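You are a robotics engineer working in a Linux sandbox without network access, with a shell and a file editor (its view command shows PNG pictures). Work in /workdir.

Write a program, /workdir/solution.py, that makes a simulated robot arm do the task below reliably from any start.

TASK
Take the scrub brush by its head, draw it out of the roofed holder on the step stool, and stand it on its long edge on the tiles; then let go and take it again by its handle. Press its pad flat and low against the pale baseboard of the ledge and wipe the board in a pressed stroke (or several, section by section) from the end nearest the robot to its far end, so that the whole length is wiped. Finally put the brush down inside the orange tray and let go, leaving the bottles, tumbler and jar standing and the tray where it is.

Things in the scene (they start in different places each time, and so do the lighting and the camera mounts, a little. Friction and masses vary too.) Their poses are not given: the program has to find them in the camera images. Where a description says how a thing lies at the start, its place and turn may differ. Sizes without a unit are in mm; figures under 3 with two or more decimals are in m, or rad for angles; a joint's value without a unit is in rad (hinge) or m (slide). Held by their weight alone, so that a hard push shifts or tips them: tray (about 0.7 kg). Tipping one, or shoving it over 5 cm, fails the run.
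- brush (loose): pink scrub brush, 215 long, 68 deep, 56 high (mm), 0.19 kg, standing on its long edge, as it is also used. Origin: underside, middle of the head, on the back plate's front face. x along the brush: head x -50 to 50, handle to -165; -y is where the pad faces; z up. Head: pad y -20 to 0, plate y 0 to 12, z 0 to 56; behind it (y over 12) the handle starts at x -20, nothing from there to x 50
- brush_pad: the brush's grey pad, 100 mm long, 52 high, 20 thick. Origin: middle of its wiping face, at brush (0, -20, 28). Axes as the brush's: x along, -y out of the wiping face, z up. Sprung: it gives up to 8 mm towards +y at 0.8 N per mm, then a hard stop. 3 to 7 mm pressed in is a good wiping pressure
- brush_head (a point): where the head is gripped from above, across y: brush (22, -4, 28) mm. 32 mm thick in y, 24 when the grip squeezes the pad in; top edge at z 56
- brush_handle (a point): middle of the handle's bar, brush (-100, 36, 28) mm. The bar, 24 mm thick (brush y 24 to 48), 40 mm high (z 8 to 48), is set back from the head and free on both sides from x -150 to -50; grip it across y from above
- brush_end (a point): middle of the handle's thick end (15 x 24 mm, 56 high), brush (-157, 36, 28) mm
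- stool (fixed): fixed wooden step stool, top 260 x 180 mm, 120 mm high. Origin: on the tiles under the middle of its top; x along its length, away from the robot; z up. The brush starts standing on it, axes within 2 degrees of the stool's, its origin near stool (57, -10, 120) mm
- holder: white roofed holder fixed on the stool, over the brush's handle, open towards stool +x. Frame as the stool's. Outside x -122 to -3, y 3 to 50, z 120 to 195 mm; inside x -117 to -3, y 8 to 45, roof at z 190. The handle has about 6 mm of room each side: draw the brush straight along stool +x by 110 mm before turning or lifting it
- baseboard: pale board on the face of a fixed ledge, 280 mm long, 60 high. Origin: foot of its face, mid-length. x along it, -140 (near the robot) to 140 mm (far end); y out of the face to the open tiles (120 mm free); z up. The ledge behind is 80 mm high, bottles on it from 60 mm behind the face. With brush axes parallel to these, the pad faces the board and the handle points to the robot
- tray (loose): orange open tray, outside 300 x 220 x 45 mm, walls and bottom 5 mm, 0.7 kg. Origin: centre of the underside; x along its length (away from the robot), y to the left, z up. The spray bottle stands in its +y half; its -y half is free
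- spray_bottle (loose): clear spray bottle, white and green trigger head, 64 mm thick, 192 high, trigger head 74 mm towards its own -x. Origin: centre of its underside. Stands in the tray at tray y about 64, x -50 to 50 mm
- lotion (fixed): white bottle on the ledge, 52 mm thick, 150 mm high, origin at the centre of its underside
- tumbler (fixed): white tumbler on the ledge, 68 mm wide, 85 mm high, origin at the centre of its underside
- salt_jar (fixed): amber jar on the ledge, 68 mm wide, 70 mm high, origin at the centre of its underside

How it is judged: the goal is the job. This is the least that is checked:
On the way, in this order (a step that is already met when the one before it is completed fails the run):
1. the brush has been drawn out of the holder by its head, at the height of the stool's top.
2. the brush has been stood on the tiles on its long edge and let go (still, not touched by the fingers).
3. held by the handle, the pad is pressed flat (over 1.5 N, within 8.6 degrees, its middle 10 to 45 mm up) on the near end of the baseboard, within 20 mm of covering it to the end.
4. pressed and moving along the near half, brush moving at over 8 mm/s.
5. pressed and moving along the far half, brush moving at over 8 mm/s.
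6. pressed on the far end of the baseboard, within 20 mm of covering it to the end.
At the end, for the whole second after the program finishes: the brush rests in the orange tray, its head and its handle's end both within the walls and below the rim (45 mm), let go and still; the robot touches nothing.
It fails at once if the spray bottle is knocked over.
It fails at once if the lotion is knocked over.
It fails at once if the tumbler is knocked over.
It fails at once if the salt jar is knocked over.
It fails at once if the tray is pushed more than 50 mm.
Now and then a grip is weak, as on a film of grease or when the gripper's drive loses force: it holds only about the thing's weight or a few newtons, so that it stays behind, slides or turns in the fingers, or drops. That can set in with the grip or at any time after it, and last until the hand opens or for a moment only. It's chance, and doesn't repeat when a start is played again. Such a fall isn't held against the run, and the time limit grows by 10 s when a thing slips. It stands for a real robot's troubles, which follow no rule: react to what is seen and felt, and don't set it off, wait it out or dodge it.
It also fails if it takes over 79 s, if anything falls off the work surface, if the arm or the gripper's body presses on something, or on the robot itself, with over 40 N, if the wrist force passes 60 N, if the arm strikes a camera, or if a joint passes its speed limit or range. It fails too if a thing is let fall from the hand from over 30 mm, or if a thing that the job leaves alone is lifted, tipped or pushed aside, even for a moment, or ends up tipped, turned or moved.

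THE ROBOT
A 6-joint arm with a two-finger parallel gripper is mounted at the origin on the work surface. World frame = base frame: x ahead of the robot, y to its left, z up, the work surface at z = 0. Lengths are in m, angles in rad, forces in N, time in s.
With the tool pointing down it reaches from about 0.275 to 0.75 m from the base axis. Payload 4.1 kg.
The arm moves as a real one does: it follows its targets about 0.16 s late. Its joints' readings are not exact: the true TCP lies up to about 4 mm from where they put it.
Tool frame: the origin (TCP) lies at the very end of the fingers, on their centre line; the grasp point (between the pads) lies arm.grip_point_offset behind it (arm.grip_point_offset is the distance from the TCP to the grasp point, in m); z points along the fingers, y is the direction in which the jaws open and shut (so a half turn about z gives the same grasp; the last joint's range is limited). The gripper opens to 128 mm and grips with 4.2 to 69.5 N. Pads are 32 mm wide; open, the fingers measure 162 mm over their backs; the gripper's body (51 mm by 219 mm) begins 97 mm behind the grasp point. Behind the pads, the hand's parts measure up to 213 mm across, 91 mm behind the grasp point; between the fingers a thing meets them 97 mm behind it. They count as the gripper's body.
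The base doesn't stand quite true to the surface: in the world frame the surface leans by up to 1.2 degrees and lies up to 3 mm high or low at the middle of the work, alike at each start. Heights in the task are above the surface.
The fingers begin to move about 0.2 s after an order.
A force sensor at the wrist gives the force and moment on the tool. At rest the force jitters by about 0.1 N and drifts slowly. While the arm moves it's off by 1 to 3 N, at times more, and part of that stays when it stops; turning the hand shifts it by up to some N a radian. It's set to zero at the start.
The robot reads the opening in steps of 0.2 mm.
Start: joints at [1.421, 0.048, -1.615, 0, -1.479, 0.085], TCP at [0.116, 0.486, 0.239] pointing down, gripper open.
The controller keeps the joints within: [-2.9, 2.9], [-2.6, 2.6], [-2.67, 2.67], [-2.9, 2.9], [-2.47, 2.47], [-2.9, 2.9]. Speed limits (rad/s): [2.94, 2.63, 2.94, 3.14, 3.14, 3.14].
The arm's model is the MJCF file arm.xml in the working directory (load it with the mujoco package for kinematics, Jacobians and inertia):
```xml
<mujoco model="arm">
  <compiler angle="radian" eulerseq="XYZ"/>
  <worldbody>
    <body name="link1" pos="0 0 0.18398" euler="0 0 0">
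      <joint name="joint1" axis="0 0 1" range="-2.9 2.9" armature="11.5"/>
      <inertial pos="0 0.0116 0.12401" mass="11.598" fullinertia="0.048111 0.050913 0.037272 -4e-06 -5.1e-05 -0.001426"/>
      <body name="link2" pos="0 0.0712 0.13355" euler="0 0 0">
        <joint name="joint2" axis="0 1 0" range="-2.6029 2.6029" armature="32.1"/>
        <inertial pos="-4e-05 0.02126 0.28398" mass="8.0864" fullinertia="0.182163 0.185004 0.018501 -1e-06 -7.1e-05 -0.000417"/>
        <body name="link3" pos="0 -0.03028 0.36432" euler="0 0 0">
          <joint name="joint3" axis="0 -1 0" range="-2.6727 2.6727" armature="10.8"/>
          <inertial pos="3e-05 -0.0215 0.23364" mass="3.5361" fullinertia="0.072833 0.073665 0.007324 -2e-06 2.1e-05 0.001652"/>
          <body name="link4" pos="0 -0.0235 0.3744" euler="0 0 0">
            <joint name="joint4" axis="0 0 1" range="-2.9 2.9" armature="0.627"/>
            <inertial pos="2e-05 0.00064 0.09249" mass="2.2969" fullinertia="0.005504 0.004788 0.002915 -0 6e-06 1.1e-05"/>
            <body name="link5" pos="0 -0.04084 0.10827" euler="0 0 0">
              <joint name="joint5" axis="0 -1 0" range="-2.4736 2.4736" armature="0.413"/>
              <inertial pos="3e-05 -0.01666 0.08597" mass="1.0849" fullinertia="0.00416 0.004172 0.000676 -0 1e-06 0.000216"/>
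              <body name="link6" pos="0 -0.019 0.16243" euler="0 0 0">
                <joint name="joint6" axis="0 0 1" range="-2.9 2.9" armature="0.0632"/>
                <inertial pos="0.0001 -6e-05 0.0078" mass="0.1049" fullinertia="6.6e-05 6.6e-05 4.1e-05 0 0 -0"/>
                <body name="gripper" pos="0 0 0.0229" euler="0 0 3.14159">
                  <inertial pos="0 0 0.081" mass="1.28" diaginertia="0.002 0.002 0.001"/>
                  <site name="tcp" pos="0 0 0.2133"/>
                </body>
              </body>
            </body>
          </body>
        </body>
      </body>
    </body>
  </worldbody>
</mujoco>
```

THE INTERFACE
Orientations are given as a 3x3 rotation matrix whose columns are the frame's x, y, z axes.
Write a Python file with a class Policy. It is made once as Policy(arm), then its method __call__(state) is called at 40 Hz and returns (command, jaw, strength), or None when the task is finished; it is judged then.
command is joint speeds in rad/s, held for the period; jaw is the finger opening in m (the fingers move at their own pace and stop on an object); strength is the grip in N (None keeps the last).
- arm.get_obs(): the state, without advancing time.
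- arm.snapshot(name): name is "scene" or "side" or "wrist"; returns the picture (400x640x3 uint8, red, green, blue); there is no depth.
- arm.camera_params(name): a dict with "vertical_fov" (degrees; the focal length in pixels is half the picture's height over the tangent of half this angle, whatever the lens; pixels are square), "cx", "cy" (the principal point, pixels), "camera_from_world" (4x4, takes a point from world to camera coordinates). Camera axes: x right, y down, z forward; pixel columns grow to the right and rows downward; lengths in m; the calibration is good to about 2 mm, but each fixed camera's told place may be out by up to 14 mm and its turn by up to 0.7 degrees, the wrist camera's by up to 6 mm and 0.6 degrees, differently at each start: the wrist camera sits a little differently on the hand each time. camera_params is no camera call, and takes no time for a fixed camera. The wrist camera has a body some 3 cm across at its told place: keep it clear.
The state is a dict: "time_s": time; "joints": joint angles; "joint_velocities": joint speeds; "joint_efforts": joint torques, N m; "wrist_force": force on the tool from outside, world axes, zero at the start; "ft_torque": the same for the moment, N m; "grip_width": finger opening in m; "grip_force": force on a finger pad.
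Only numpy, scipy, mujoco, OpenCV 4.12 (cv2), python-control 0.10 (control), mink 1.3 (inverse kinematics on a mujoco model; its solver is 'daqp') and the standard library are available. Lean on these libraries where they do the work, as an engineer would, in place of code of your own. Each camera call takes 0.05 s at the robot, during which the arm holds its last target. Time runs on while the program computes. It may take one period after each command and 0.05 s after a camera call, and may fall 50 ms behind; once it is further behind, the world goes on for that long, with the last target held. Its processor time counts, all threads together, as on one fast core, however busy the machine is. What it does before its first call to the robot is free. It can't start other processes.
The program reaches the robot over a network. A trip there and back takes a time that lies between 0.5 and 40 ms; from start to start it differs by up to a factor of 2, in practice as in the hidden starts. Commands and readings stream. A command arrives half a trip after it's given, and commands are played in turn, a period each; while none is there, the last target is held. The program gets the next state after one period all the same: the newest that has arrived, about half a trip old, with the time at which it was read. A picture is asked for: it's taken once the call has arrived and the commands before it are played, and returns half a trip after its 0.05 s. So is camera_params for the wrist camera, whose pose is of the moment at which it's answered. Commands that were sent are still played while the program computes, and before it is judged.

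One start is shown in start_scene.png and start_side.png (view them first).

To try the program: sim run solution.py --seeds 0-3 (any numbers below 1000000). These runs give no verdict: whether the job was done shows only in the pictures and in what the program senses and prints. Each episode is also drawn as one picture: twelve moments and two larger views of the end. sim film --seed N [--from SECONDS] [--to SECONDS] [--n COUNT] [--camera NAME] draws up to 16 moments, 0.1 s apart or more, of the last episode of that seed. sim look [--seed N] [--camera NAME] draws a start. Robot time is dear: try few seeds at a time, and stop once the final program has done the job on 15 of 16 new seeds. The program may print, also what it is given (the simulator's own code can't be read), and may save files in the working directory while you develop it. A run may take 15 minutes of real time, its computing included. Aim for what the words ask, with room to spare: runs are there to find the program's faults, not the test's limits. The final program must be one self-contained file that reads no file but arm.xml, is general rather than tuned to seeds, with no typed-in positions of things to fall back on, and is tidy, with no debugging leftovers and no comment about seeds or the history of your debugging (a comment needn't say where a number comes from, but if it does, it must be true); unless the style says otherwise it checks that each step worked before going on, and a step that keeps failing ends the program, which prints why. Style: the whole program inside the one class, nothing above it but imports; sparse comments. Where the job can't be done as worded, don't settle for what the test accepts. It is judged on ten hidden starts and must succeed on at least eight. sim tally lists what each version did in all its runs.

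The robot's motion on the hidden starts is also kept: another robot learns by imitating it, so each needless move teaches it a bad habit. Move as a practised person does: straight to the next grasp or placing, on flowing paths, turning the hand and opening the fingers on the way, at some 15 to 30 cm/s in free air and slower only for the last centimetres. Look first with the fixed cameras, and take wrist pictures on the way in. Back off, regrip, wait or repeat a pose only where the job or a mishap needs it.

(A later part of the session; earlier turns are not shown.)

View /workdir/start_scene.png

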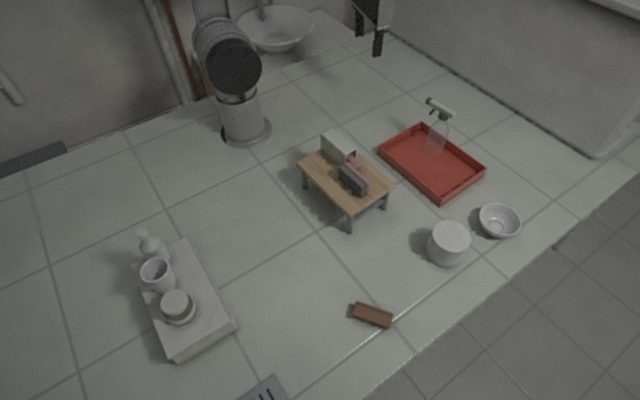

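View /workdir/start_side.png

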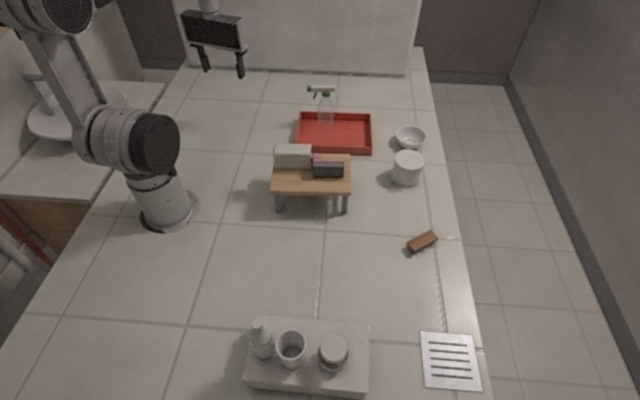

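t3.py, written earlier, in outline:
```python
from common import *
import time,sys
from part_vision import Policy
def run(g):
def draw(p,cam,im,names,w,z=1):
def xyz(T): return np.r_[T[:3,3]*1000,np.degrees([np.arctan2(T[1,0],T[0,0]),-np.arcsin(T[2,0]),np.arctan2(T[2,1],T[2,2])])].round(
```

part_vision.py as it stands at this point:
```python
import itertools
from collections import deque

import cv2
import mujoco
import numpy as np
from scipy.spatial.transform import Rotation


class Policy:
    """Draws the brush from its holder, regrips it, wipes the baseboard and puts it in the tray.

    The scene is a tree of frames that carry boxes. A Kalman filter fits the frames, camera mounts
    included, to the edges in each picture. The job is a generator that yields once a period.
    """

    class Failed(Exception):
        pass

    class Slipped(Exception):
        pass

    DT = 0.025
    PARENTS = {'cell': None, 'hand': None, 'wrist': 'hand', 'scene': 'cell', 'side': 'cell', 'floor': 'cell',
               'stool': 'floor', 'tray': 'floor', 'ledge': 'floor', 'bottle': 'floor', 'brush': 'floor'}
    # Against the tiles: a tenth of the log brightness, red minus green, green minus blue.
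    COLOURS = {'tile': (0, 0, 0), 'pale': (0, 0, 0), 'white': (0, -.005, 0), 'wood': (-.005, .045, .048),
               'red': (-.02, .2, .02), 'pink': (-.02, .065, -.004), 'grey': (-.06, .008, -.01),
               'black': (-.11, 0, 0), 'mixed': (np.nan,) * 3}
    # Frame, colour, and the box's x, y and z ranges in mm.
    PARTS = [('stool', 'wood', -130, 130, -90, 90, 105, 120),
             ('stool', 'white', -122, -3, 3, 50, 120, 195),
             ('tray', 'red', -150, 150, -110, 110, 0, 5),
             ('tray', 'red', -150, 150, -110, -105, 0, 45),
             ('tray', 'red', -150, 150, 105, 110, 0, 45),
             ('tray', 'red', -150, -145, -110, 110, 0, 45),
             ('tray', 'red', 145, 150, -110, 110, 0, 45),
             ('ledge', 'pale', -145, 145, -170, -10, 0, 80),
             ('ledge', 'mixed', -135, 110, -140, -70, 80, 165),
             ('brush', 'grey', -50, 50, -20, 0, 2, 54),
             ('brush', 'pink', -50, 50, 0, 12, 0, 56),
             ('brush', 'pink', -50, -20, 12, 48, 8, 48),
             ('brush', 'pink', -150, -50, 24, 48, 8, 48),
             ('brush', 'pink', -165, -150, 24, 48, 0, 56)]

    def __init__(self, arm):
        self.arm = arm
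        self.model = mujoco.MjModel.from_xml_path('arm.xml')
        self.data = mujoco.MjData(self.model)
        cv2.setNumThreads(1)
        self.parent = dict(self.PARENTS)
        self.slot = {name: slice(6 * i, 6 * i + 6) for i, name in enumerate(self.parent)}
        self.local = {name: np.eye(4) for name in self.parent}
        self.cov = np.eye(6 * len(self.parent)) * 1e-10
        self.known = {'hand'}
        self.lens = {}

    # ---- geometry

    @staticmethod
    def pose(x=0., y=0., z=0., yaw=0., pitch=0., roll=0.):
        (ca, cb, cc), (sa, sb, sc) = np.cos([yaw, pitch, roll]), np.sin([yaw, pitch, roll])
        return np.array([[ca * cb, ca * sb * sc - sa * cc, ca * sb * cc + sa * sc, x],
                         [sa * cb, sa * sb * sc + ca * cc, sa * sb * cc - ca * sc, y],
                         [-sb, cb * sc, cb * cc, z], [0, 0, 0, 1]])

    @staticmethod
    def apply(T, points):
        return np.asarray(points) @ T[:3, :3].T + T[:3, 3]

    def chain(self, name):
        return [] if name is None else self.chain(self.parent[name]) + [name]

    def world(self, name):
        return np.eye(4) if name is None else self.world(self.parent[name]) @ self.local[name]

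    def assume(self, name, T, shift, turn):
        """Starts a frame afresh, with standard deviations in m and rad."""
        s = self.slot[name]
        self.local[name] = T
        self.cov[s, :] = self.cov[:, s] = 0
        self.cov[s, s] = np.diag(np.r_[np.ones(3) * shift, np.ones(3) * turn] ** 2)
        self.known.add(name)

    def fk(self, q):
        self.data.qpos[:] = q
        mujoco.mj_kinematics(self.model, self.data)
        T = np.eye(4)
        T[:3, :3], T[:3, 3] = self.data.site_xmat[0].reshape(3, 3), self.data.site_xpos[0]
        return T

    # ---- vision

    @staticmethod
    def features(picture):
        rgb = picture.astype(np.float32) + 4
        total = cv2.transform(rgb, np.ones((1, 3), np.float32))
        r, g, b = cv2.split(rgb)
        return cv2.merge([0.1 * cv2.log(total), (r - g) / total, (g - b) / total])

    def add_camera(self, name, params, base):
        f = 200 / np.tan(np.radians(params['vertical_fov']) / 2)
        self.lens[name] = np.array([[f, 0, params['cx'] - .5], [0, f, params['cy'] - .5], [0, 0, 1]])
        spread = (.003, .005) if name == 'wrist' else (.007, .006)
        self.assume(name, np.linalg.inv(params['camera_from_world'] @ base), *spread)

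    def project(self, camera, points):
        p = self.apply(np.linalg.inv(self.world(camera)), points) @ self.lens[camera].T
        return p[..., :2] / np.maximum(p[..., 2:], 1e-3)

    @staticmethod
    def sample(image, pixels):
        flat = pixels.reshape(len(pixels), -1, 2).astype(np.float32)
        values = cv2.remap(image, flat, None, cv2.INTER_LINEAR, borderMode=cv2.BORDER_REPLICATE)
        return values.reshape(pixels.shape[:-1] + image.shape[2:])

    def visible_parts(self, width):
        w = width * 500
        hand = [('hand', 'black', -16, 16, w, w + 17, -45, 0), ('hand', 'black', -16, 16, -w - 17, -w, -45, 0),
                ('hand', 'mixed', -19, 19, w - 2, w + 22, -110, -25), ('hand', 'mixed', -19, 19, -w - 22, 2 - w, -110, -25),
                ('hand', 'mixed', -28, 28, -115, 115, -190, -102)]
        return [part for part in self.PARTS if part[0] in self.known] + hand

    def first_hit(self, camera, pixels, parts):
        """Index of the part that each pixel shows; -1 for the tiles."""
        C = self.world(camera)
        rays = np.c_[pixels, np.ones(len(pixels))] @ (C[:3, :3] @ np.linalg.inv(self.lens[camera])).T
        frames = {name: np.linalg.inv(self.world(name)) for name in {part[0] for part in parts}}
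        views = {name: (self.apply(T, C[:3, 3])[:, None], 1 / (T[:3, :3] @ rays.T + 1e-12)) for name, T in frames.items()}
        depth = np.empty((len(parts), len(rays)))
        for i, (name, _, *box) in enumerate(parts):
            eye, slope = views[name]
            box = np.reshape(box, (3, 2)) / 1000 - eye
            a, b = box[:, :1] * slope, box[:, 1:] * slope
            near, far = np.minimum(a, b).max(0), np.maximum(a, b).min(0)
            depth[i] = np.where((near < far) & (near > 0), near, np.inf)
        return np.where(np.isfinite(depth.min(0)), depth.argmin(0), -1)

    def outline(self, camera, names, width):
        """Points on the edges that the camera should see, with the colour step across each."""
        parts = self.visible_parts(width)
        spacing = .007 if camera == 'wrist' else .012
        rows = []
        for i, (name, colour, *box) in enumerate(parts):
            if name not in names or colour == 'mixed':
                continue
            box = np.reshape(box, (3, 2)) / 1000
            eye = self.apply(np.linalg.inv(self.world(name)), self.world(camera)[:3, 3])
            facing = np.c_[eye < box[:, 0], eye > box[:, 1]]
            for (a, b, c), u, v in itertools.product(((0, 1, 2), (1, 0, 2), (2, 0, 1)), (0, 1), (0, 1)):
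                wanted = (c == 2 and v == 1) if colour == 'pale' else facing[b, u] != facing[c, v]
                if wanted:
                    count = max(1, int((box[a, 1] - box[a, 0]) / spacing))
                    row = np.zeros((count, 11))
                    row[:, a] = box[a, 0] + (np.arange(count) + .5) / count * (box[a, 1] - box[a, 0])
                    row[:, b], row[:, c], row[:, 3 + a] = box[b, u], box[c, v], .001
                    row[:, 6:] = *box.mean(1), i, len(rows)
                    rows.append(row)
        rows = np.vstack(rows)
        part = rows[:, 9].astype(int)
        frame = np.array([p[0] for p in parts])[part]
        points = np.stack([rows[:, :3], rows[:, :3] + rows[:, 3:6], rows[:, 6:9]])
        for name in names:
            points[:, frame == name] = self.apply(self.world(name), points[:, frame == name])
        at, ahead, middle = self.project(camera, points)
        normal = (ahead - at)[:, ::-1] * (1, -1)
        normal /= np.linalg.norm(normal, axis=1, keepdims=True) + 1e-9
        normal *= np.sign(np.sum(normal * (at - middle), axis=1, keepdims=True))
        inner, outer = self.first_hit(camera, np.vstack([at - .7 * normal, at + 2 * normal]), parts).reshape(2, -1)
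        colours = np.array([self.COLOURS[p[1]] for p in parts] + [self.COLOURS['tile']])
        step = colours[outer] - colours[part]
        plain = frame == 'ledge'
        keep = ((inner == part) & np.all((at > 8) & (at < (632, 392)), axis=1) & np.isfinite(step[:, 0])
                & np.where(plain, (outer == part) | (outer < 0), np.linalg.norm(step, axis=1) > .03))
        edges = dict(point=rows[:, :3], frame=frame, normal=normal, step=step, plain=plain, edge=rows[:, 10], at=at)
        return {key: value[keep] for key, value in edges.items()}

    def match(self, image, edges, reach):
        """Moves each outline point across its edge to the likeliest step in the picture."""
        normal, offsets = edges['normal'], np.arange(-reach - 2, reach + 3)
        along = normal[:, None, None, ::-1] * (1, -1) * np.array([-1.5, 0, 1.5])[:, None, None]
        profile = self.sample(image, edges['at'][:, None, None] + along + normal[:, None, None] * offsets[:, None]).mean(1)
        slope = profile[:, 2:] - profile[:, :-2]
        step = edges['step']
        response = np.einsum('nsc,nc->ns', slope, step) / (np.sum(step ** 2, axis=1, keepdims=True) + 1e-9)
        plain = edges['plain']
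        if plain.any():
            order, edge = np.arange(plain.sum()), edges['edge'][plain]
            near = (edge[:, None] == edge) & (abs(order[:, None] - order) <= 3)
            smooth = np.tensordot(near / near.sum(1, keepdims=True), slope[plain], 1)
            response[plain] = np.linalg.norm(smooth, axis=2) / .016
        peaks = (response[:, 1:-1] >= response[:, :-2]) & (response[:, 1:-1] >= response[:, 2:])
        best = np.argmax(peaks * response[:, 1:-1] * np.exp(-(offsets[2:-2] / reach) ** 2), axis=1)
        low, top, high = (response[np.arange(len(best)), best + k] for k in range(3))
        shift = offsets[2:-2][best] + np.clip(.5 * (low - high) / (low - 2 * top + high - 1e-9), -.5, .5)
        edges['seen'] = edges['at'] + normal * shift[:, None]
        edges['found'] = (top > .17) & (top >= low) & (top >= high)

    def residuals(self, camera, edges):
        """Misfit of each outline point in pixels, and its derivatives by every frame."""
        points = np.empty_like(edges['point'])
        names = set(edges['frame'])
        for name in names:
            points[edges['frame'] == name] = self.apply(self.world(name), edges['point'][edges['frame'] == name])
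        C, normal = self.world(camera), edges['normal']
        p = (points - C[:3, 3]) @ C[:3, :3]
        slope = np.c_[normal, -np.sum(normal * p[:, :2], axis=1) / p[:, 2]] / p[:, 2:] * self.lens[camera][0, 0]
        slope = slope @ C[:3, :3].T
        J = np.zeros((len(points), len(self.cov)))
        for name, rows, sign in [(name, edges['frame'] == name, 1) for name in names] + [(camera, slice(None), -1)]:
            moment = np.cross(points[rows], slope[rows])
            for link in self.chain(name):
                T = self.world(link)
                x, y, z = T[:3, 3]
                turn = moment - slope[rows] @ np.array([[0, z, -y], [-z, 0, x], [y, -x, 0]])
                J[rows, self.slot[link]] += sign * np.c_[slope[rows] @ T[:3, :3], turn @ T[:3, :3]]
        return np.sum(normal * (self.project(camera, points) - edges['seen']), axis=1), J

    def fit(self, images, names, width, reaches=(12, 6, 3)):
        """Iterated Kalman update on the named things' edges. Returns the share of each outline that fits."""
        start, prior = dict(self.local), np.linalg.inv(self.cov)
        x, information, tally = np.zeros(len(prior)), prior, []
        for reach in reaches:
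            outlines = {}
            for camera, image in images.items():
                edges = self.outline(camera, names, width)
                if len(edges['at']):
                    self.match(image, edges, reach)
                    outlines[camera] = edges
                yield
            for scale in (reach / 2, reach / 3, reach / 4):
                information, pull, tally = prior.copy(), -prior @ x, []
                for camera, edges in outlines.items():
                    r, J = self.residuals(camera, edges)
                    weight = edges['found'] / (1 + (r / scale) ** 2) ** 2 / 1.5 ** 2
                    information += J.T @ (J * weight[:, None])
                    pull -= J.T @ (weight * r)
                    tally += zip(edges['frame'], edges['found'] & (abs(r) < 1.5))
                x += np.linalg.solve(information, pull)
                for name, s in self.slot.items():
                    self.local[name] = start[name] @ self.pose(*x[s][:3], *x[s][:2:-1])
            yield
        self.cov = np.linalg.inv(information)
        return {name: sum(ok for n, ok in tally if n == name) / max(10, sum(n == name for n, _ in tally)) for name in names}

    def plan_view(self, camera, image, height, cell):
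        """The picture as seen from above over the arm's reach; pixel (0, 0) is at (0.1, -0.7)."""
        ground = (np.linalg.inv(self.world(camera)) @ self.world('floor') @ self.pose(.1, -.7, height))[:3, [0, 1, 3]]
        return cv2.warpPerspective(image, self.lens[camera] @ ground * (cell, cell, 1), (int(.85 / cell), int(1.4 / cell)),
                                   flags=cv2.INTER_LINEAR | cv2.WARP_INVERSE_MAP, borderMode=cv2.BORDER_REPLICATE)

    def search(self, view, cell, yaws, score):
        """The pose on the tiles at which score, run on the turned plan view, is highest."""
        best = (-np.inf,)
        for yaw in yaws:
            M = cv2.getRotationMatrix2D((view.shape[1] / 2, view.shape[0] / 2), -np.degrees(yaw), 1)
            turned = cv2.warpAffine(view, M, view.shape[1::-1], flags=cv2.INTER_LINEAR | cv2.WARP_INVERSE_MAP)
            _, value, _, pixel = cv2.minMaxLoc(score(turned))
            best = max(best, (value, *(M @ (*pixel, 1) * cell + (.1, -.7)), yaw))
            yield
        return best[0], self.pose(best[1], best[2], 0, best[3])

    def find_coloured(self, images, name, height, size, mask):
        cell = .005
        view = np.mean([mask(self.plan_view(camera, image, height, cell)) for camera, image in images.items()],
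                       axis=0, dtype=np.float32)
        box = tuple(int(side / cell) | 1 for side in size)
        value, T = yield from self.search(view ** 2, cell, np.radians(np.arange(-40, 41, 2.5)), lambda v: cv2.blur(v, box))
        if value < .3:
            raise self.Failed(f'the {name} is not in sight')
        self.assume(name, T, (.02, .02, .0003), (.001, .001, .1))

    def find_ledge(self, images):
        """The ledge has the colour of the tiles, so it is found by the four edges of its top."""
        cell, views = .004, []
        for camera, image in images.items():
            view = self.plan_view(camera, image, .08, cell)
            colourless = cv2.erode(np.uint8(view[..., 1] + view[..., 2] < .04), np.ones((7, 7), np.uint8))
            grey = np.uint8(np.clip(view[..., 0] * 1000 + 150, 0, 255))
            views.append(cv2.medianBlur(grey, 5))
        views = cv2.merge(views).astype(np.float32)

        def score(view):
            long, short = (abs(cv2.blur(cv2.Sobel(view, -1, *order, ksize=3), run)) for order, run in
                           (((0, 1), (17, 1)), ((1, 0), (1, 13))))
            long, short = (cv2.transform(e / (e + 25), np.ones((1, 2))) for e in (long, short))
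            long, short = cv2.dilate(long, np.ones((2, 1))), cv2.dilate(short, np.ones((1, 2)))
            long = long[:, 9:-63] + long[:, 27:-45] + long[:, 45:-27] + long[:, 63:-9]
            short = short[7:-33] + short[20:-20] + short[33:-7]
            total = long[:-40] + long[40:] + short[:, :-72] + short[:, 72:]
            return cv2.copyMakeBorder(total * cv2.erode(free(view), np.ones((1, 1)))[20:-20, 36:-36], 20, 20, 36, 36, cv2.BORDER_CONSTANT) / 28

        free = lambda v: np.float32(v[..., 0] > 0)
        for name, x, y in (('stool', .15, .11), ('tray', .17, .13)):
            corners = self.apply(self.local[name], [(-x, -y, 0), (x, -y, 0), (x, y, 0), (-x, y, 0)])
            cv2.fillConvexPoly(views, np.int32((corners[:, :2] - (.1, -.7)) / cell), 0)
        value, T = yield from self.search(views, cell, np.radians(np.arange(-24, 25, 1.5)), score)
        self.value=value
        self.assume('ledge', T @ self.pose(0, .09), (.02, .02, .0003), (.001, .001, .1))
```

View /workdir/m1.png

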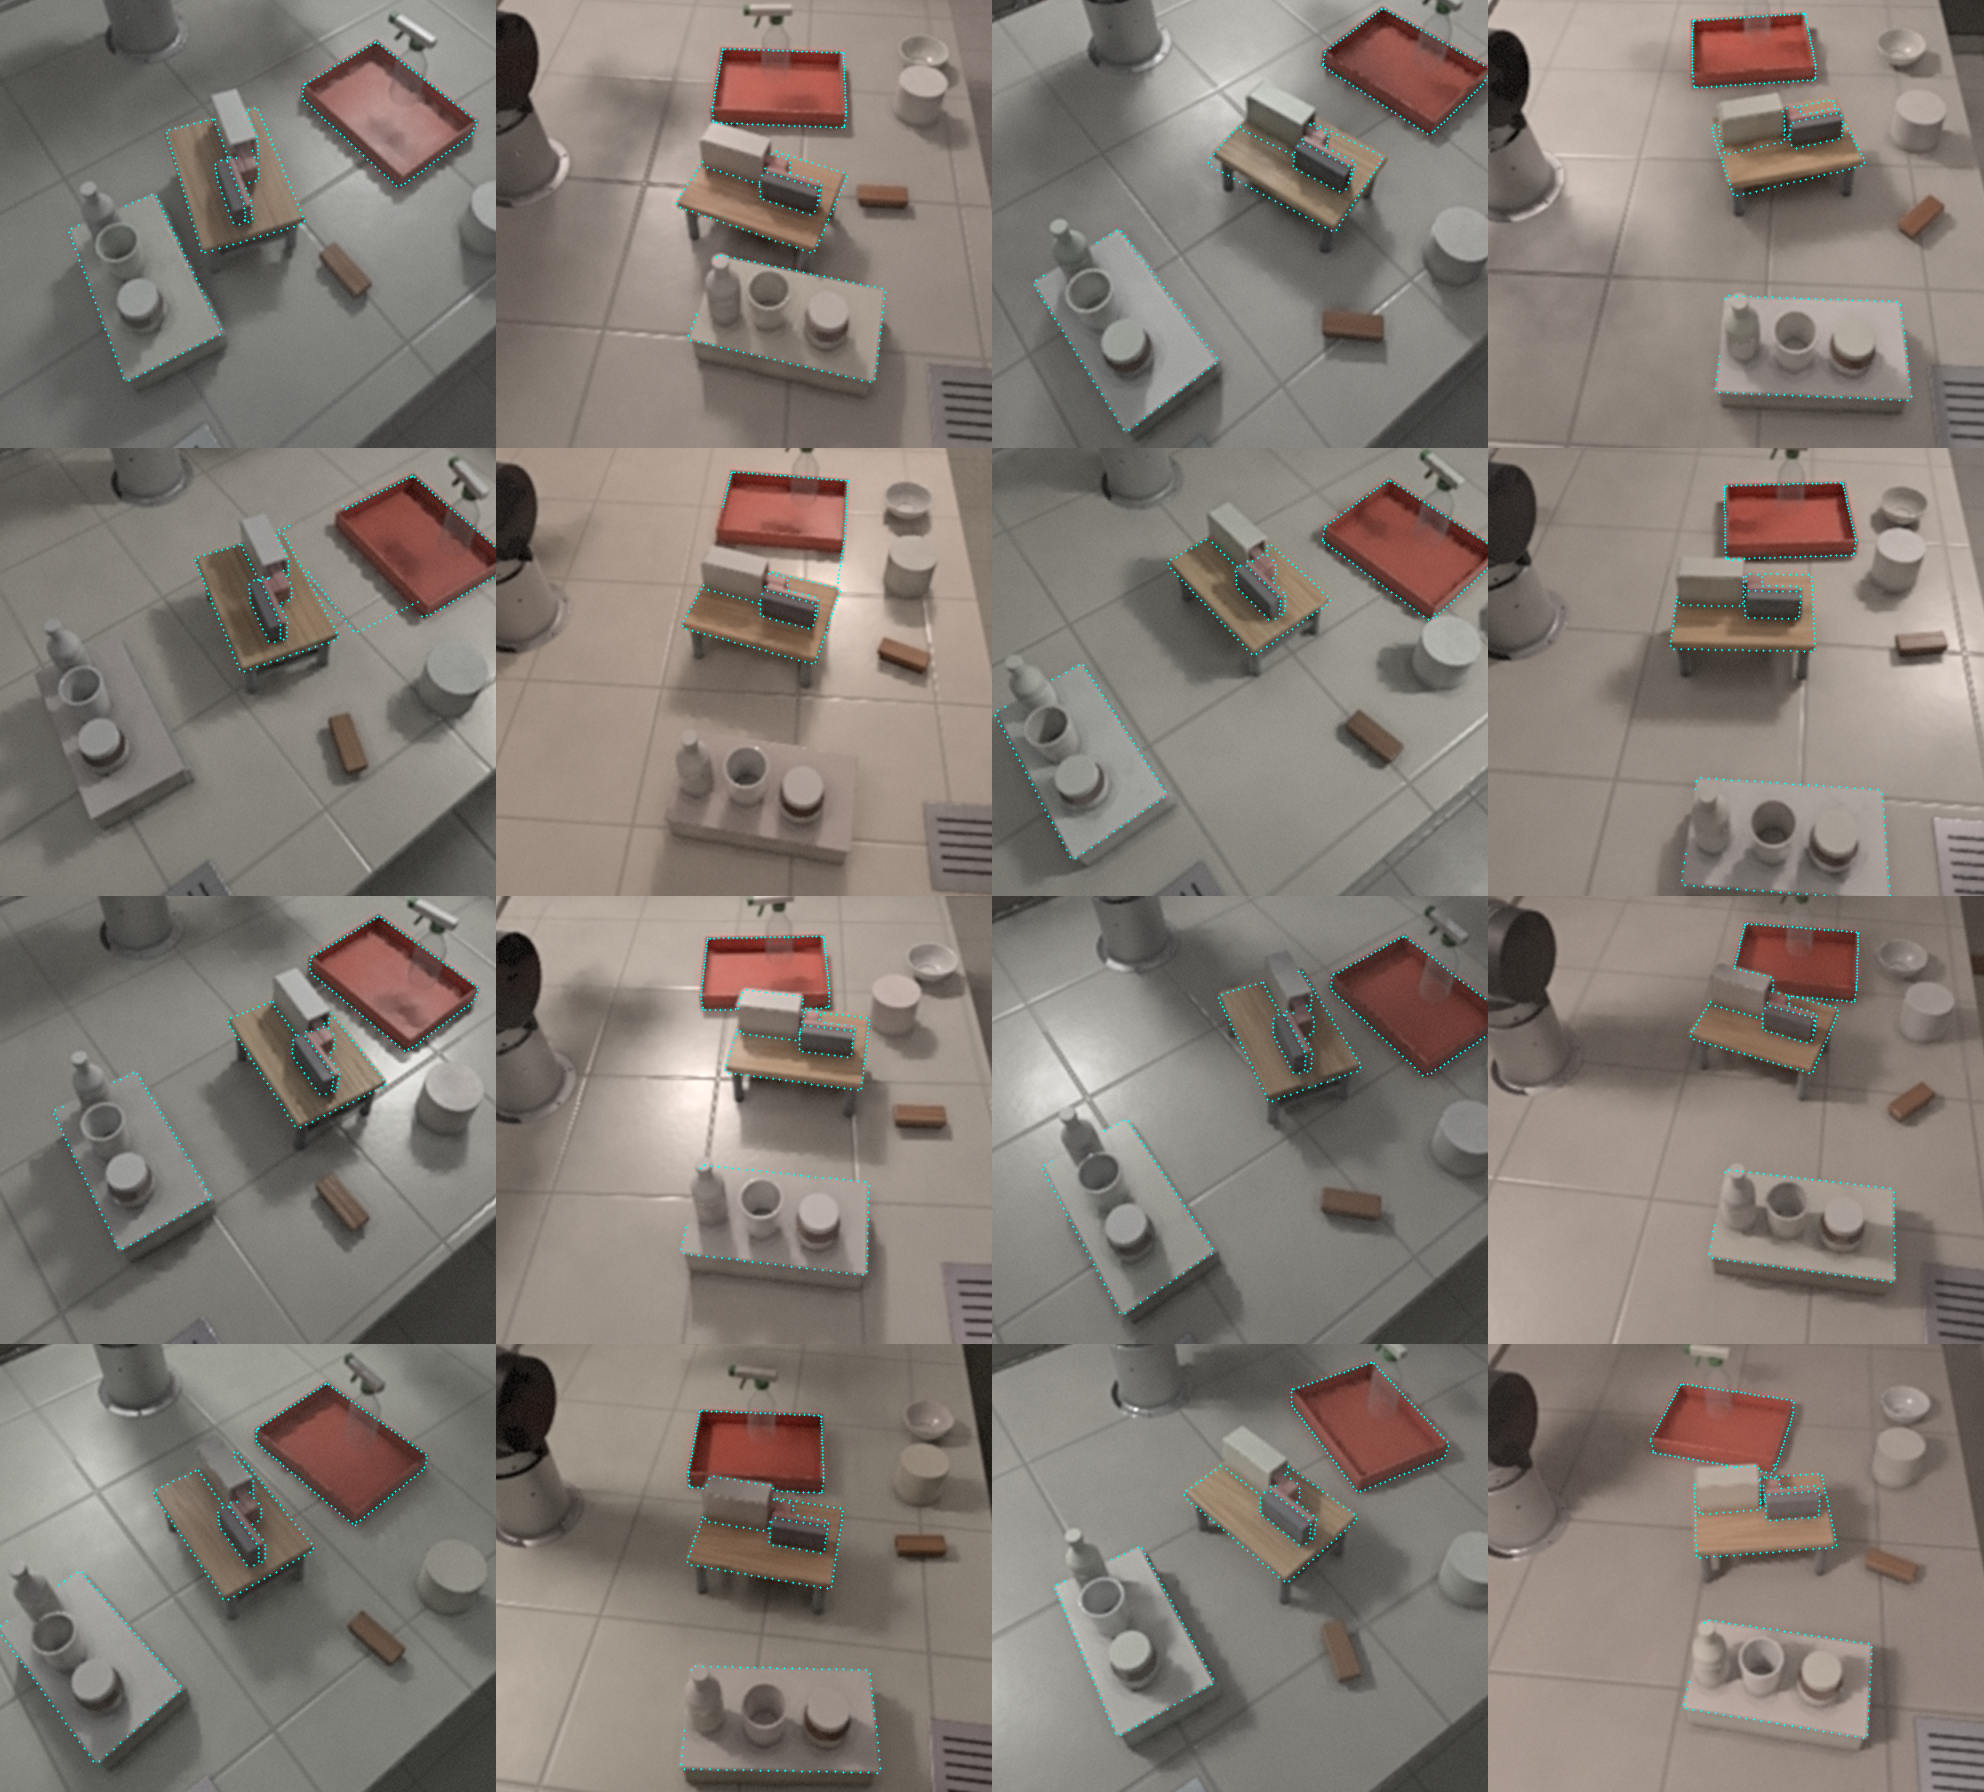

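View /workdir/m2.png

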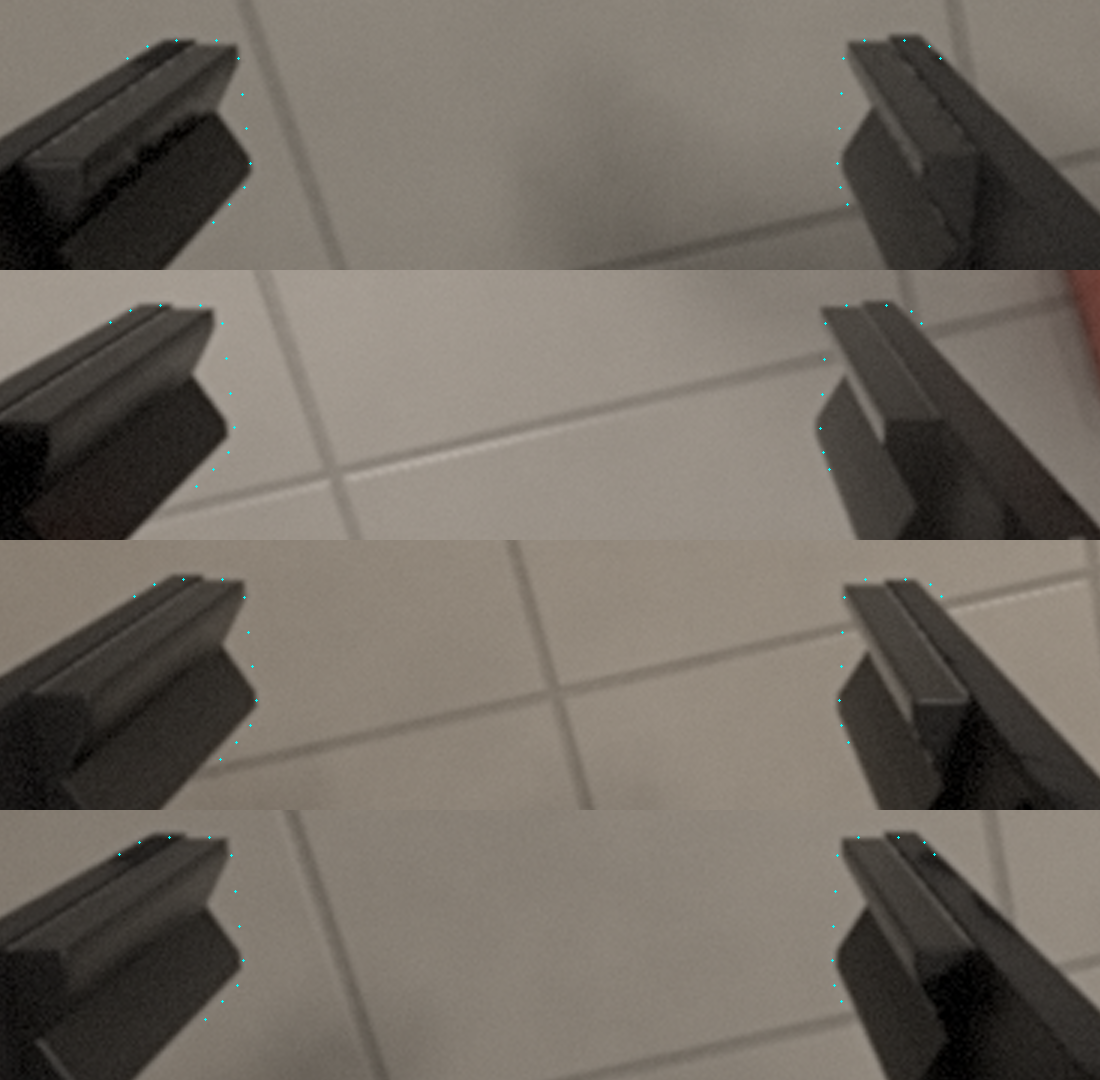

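```bash
cd /workdir; python - <<'E'
s=open('part_vision.py').read()
a=s.index('    def find_ledge')
s=s[:a]+'''    def find_ledge(self, images):
        """The ledge has the colour of the tiles, so it is found by the four edges of its top."""
        cell, layers = .004, []
        free = None
        for camera, image in images.items():
            view = self.plan_view(camera, image, .08, cell)
            layers += [cv2.medianBlur(np.ascontiguousarray(view[..., c]), 5) for c in range(3)]
        for name, x, y in (('stool', .14, .1), ('tray', .16, .12)):
            corners = self.apply(self.local[name], [(-x, -y, 0), (x, -y, 0), (x, y, 0), (-x, y, 0)])
            free = np.ones_like(layers[0]) if free is None else free
            cv2.fillConvexPoly(free, np.int32((corners[:, :2] - (.1, -.7)) / cell), 0)
        free = cv2.erode(free, np.ones((35, 35)), borderValue=0)

        def strength(view, order, run):
            slope = cv2.blur(cv2.Sobel(view, -1, *order, ksize=3), run)
            size = cv2.sqrt(cv2.transform(slope * slope, np.kron(np.eye(2), np.ones(3)) @ np.eye(6, 7)))
            return cv2.dilate(cv2.transform(size / (size + .025), np.ones((1, 2))), np.ones((1 + order[1], 1 + order[0])))

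        def score(view):
            long, short = strength(view, (0, 1), (17, 1)), strength(view, (1, 0), (1, 13))
            long = long[:, 9:-63] + long[:, 27:-45] + long[:, 45:-27] + long[:, 63:-9]
            short = short[7:-33] + short[20:-20] + short[33:-7]
            return np.pad(long[:-40] + long[40:] + short[:, :-72] + short[:, 72:], ((20, 20), (36, 36))) * view[..., 6] / 28

        self.score=score; self.view=cv2.merge(layers + [free])
        value, T = yield from self.search(cv2.merge(layers + [free]), cell, np.radians(np.arange(-24, 25, 2)), score)
        self.value=value
        self.assume('ledge', T @ self.pose(0, .09), (.02, .02, .0003), (.001, .001, .1))
'''
s=s.replace("""        spacing = .007 if camera == 'wrist' else .012
""","")
s=s.replace("""                if wanted:
""","""                if wanted and not (name == 'hand' and a == 0):
                    spacing = .012 if camera != 'wrist' else .002 if name == 'hand' else .007
""")
open('part_vision.py','w').write(s)
E
cat >> t3.py <<'E'
E
OMP_NUM_THREADS=1 python t3.py; python - <<'E'
from t3 import *
R=[]
for k in (10,9,14,2):
    D=load(k); p=start(D)
    v=[p.plan_view(n,p.I[n],.04,.005) for n in p.I]
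    S=p.score(p.view)
    R.append(np.hstack([np.uint8((x[...,1]>.06)&(x[...,2]<.25*x[...,1]))*255 for x in v]+[cv2.resize(np.uint8(np.clip((S-.3)*500,0,255)),v[0].shape[1::-1])])[::-1])
cv2.imwrite('m1.png',np.vstack([np.hstack(R[:2]),np.hstack(R[2:])]))
E
```

View /workdir/m1.png

```text
0 [513.2 -93.3 -18. ] [517.9 302.9   1.6] [ 589.8 -229.7   -8.7] [ 0.6  0.6 -1.6] 0.73 [0.82 0.96 0.99 0.8  0.61] gap [55. 13.]
1 [565.5  32.5  19.3] [464.9 451.3   7.7] [ 619.7 -275.3    0.5] [-8.7  0.6 -1.6] 0.73 [0.55 0.93 1.   0.83 0.59] gap [181. 265.]
2 [518.  -18.9 -14.7] [541.5 374.9  -3.1] [ 555.7 -274.3   -5.7] [-8.1  0.3 -1.2] 0.6 [0.86 0.96 0.97 0.74 0.59] gap [182. 141.]
3 [480.8 -19.3   3.1] [547.4 361.1   7.2] [ 580.5 -335.9    0.3] [-8.2  0.6 -1.8] 0.68 [0.88 0.92 1.   0.84 0.66] gap [221. 234.]
4 [564.9  35.6  -7.9] [474.5 364.4   3.1] [ 543.9 -228.7   -4.4] [-4.6  0.3 -1.4] 0.62 [0.63 0.96 0.92 0.79 0.78] gap [183. 167.]
5 [485.8  73.  -13.3] [524.7 395.3   0.2] [ 603.9 -251.2   -0. ] [-2.   0.8 -1.2] 0.65 [0.69 0.98 0.95 0.89 0.64] gap [267. 207.]
6 [514.4 -75.5  -4.3] [451.7 253.3   4.9] [ 564.3 -312.4    6.1] [-5.8  0.5 -1.4] 0.66 [0.69 0.97 1.   0.8  0.63] gap [176. 129.]
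7 [530.3 -29.   10.4] [404.5 323.2  -8.7] [ 595.8 -255.2   -4.4] [-6.4  0.4 -1.4] 0.71 [0.74 0.99 1.   0.81 0.69] gap [100. 167.]
8 [518.8 105.7 -10.6] [476.8 346.5  -9.4] [ 563.8 -346.4   -3.8] [-1.3 -0.1 -0.3] 0.56 [0.93 0.9  0.95 0.81 0.6 ] gap [374. 343.]
9 [538.4  20.2   9.2] [563.5 339.3   7.3] [ 527.1 -319.3   -6.8] [-5.8  0.8 -1.3] 0.56 [0.71 0.99 0.96 0.76 0.67] gap [216. 288.]
10 [513.7 -63.7 -13. ] [365.6 476.9 -37.3] [ 500.1 -209.6   -3. ] [ 0.9  0.1 -0.3] 0.7 [0.85 0.05 1.   0.73 0.62] gap [80. 35.]
11 [468.1  10.9 -16.3] [381.6 402.8  -2.2] [ 565.6 -271.1    0.7] [-3.8  0.4 -1.4] 0.67 [0.8  0.9  1.   0.85 0.69] gap [235. 159.]
12 [447.6 127.8 -11.1] [535.4 370.6  -7.3] [ 566.1 -236.2    0.9] [-7.2  0.3 -1.2] 0.76 [0.95 0.99 1.   0.94 0.67] gap [305. 251.]
13 [510.2 -71.1  -9. ] [525.4 338.2   4. ] [ 549.8 -316.3    5.4] [-5.7  0.6 -1.7] 0.62 [0.82 0.99 0.96 0.72 0.63] gap [193. 128.]
14 [533.7 -42.6  13.1] [565.5 403.7   3.3] [ 584.2 -243.9   -7.1] [-4.4  0.6 -1.3] 0.61 [0.86 0.9  0.83 0.87 0.65] gap [ 64. 154.]
15 [476.5 153.5 -16.5] [482.5 420.5   4.4] [ 530.7 -210.4    5.5] [-4.9  0.2 -1.1] 0.69 [0.77 0.94 0.99 0.87 0.67] gap [333. 235.]
[0.0275 0.0202 0.1666 0.0236 0.0088]
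```

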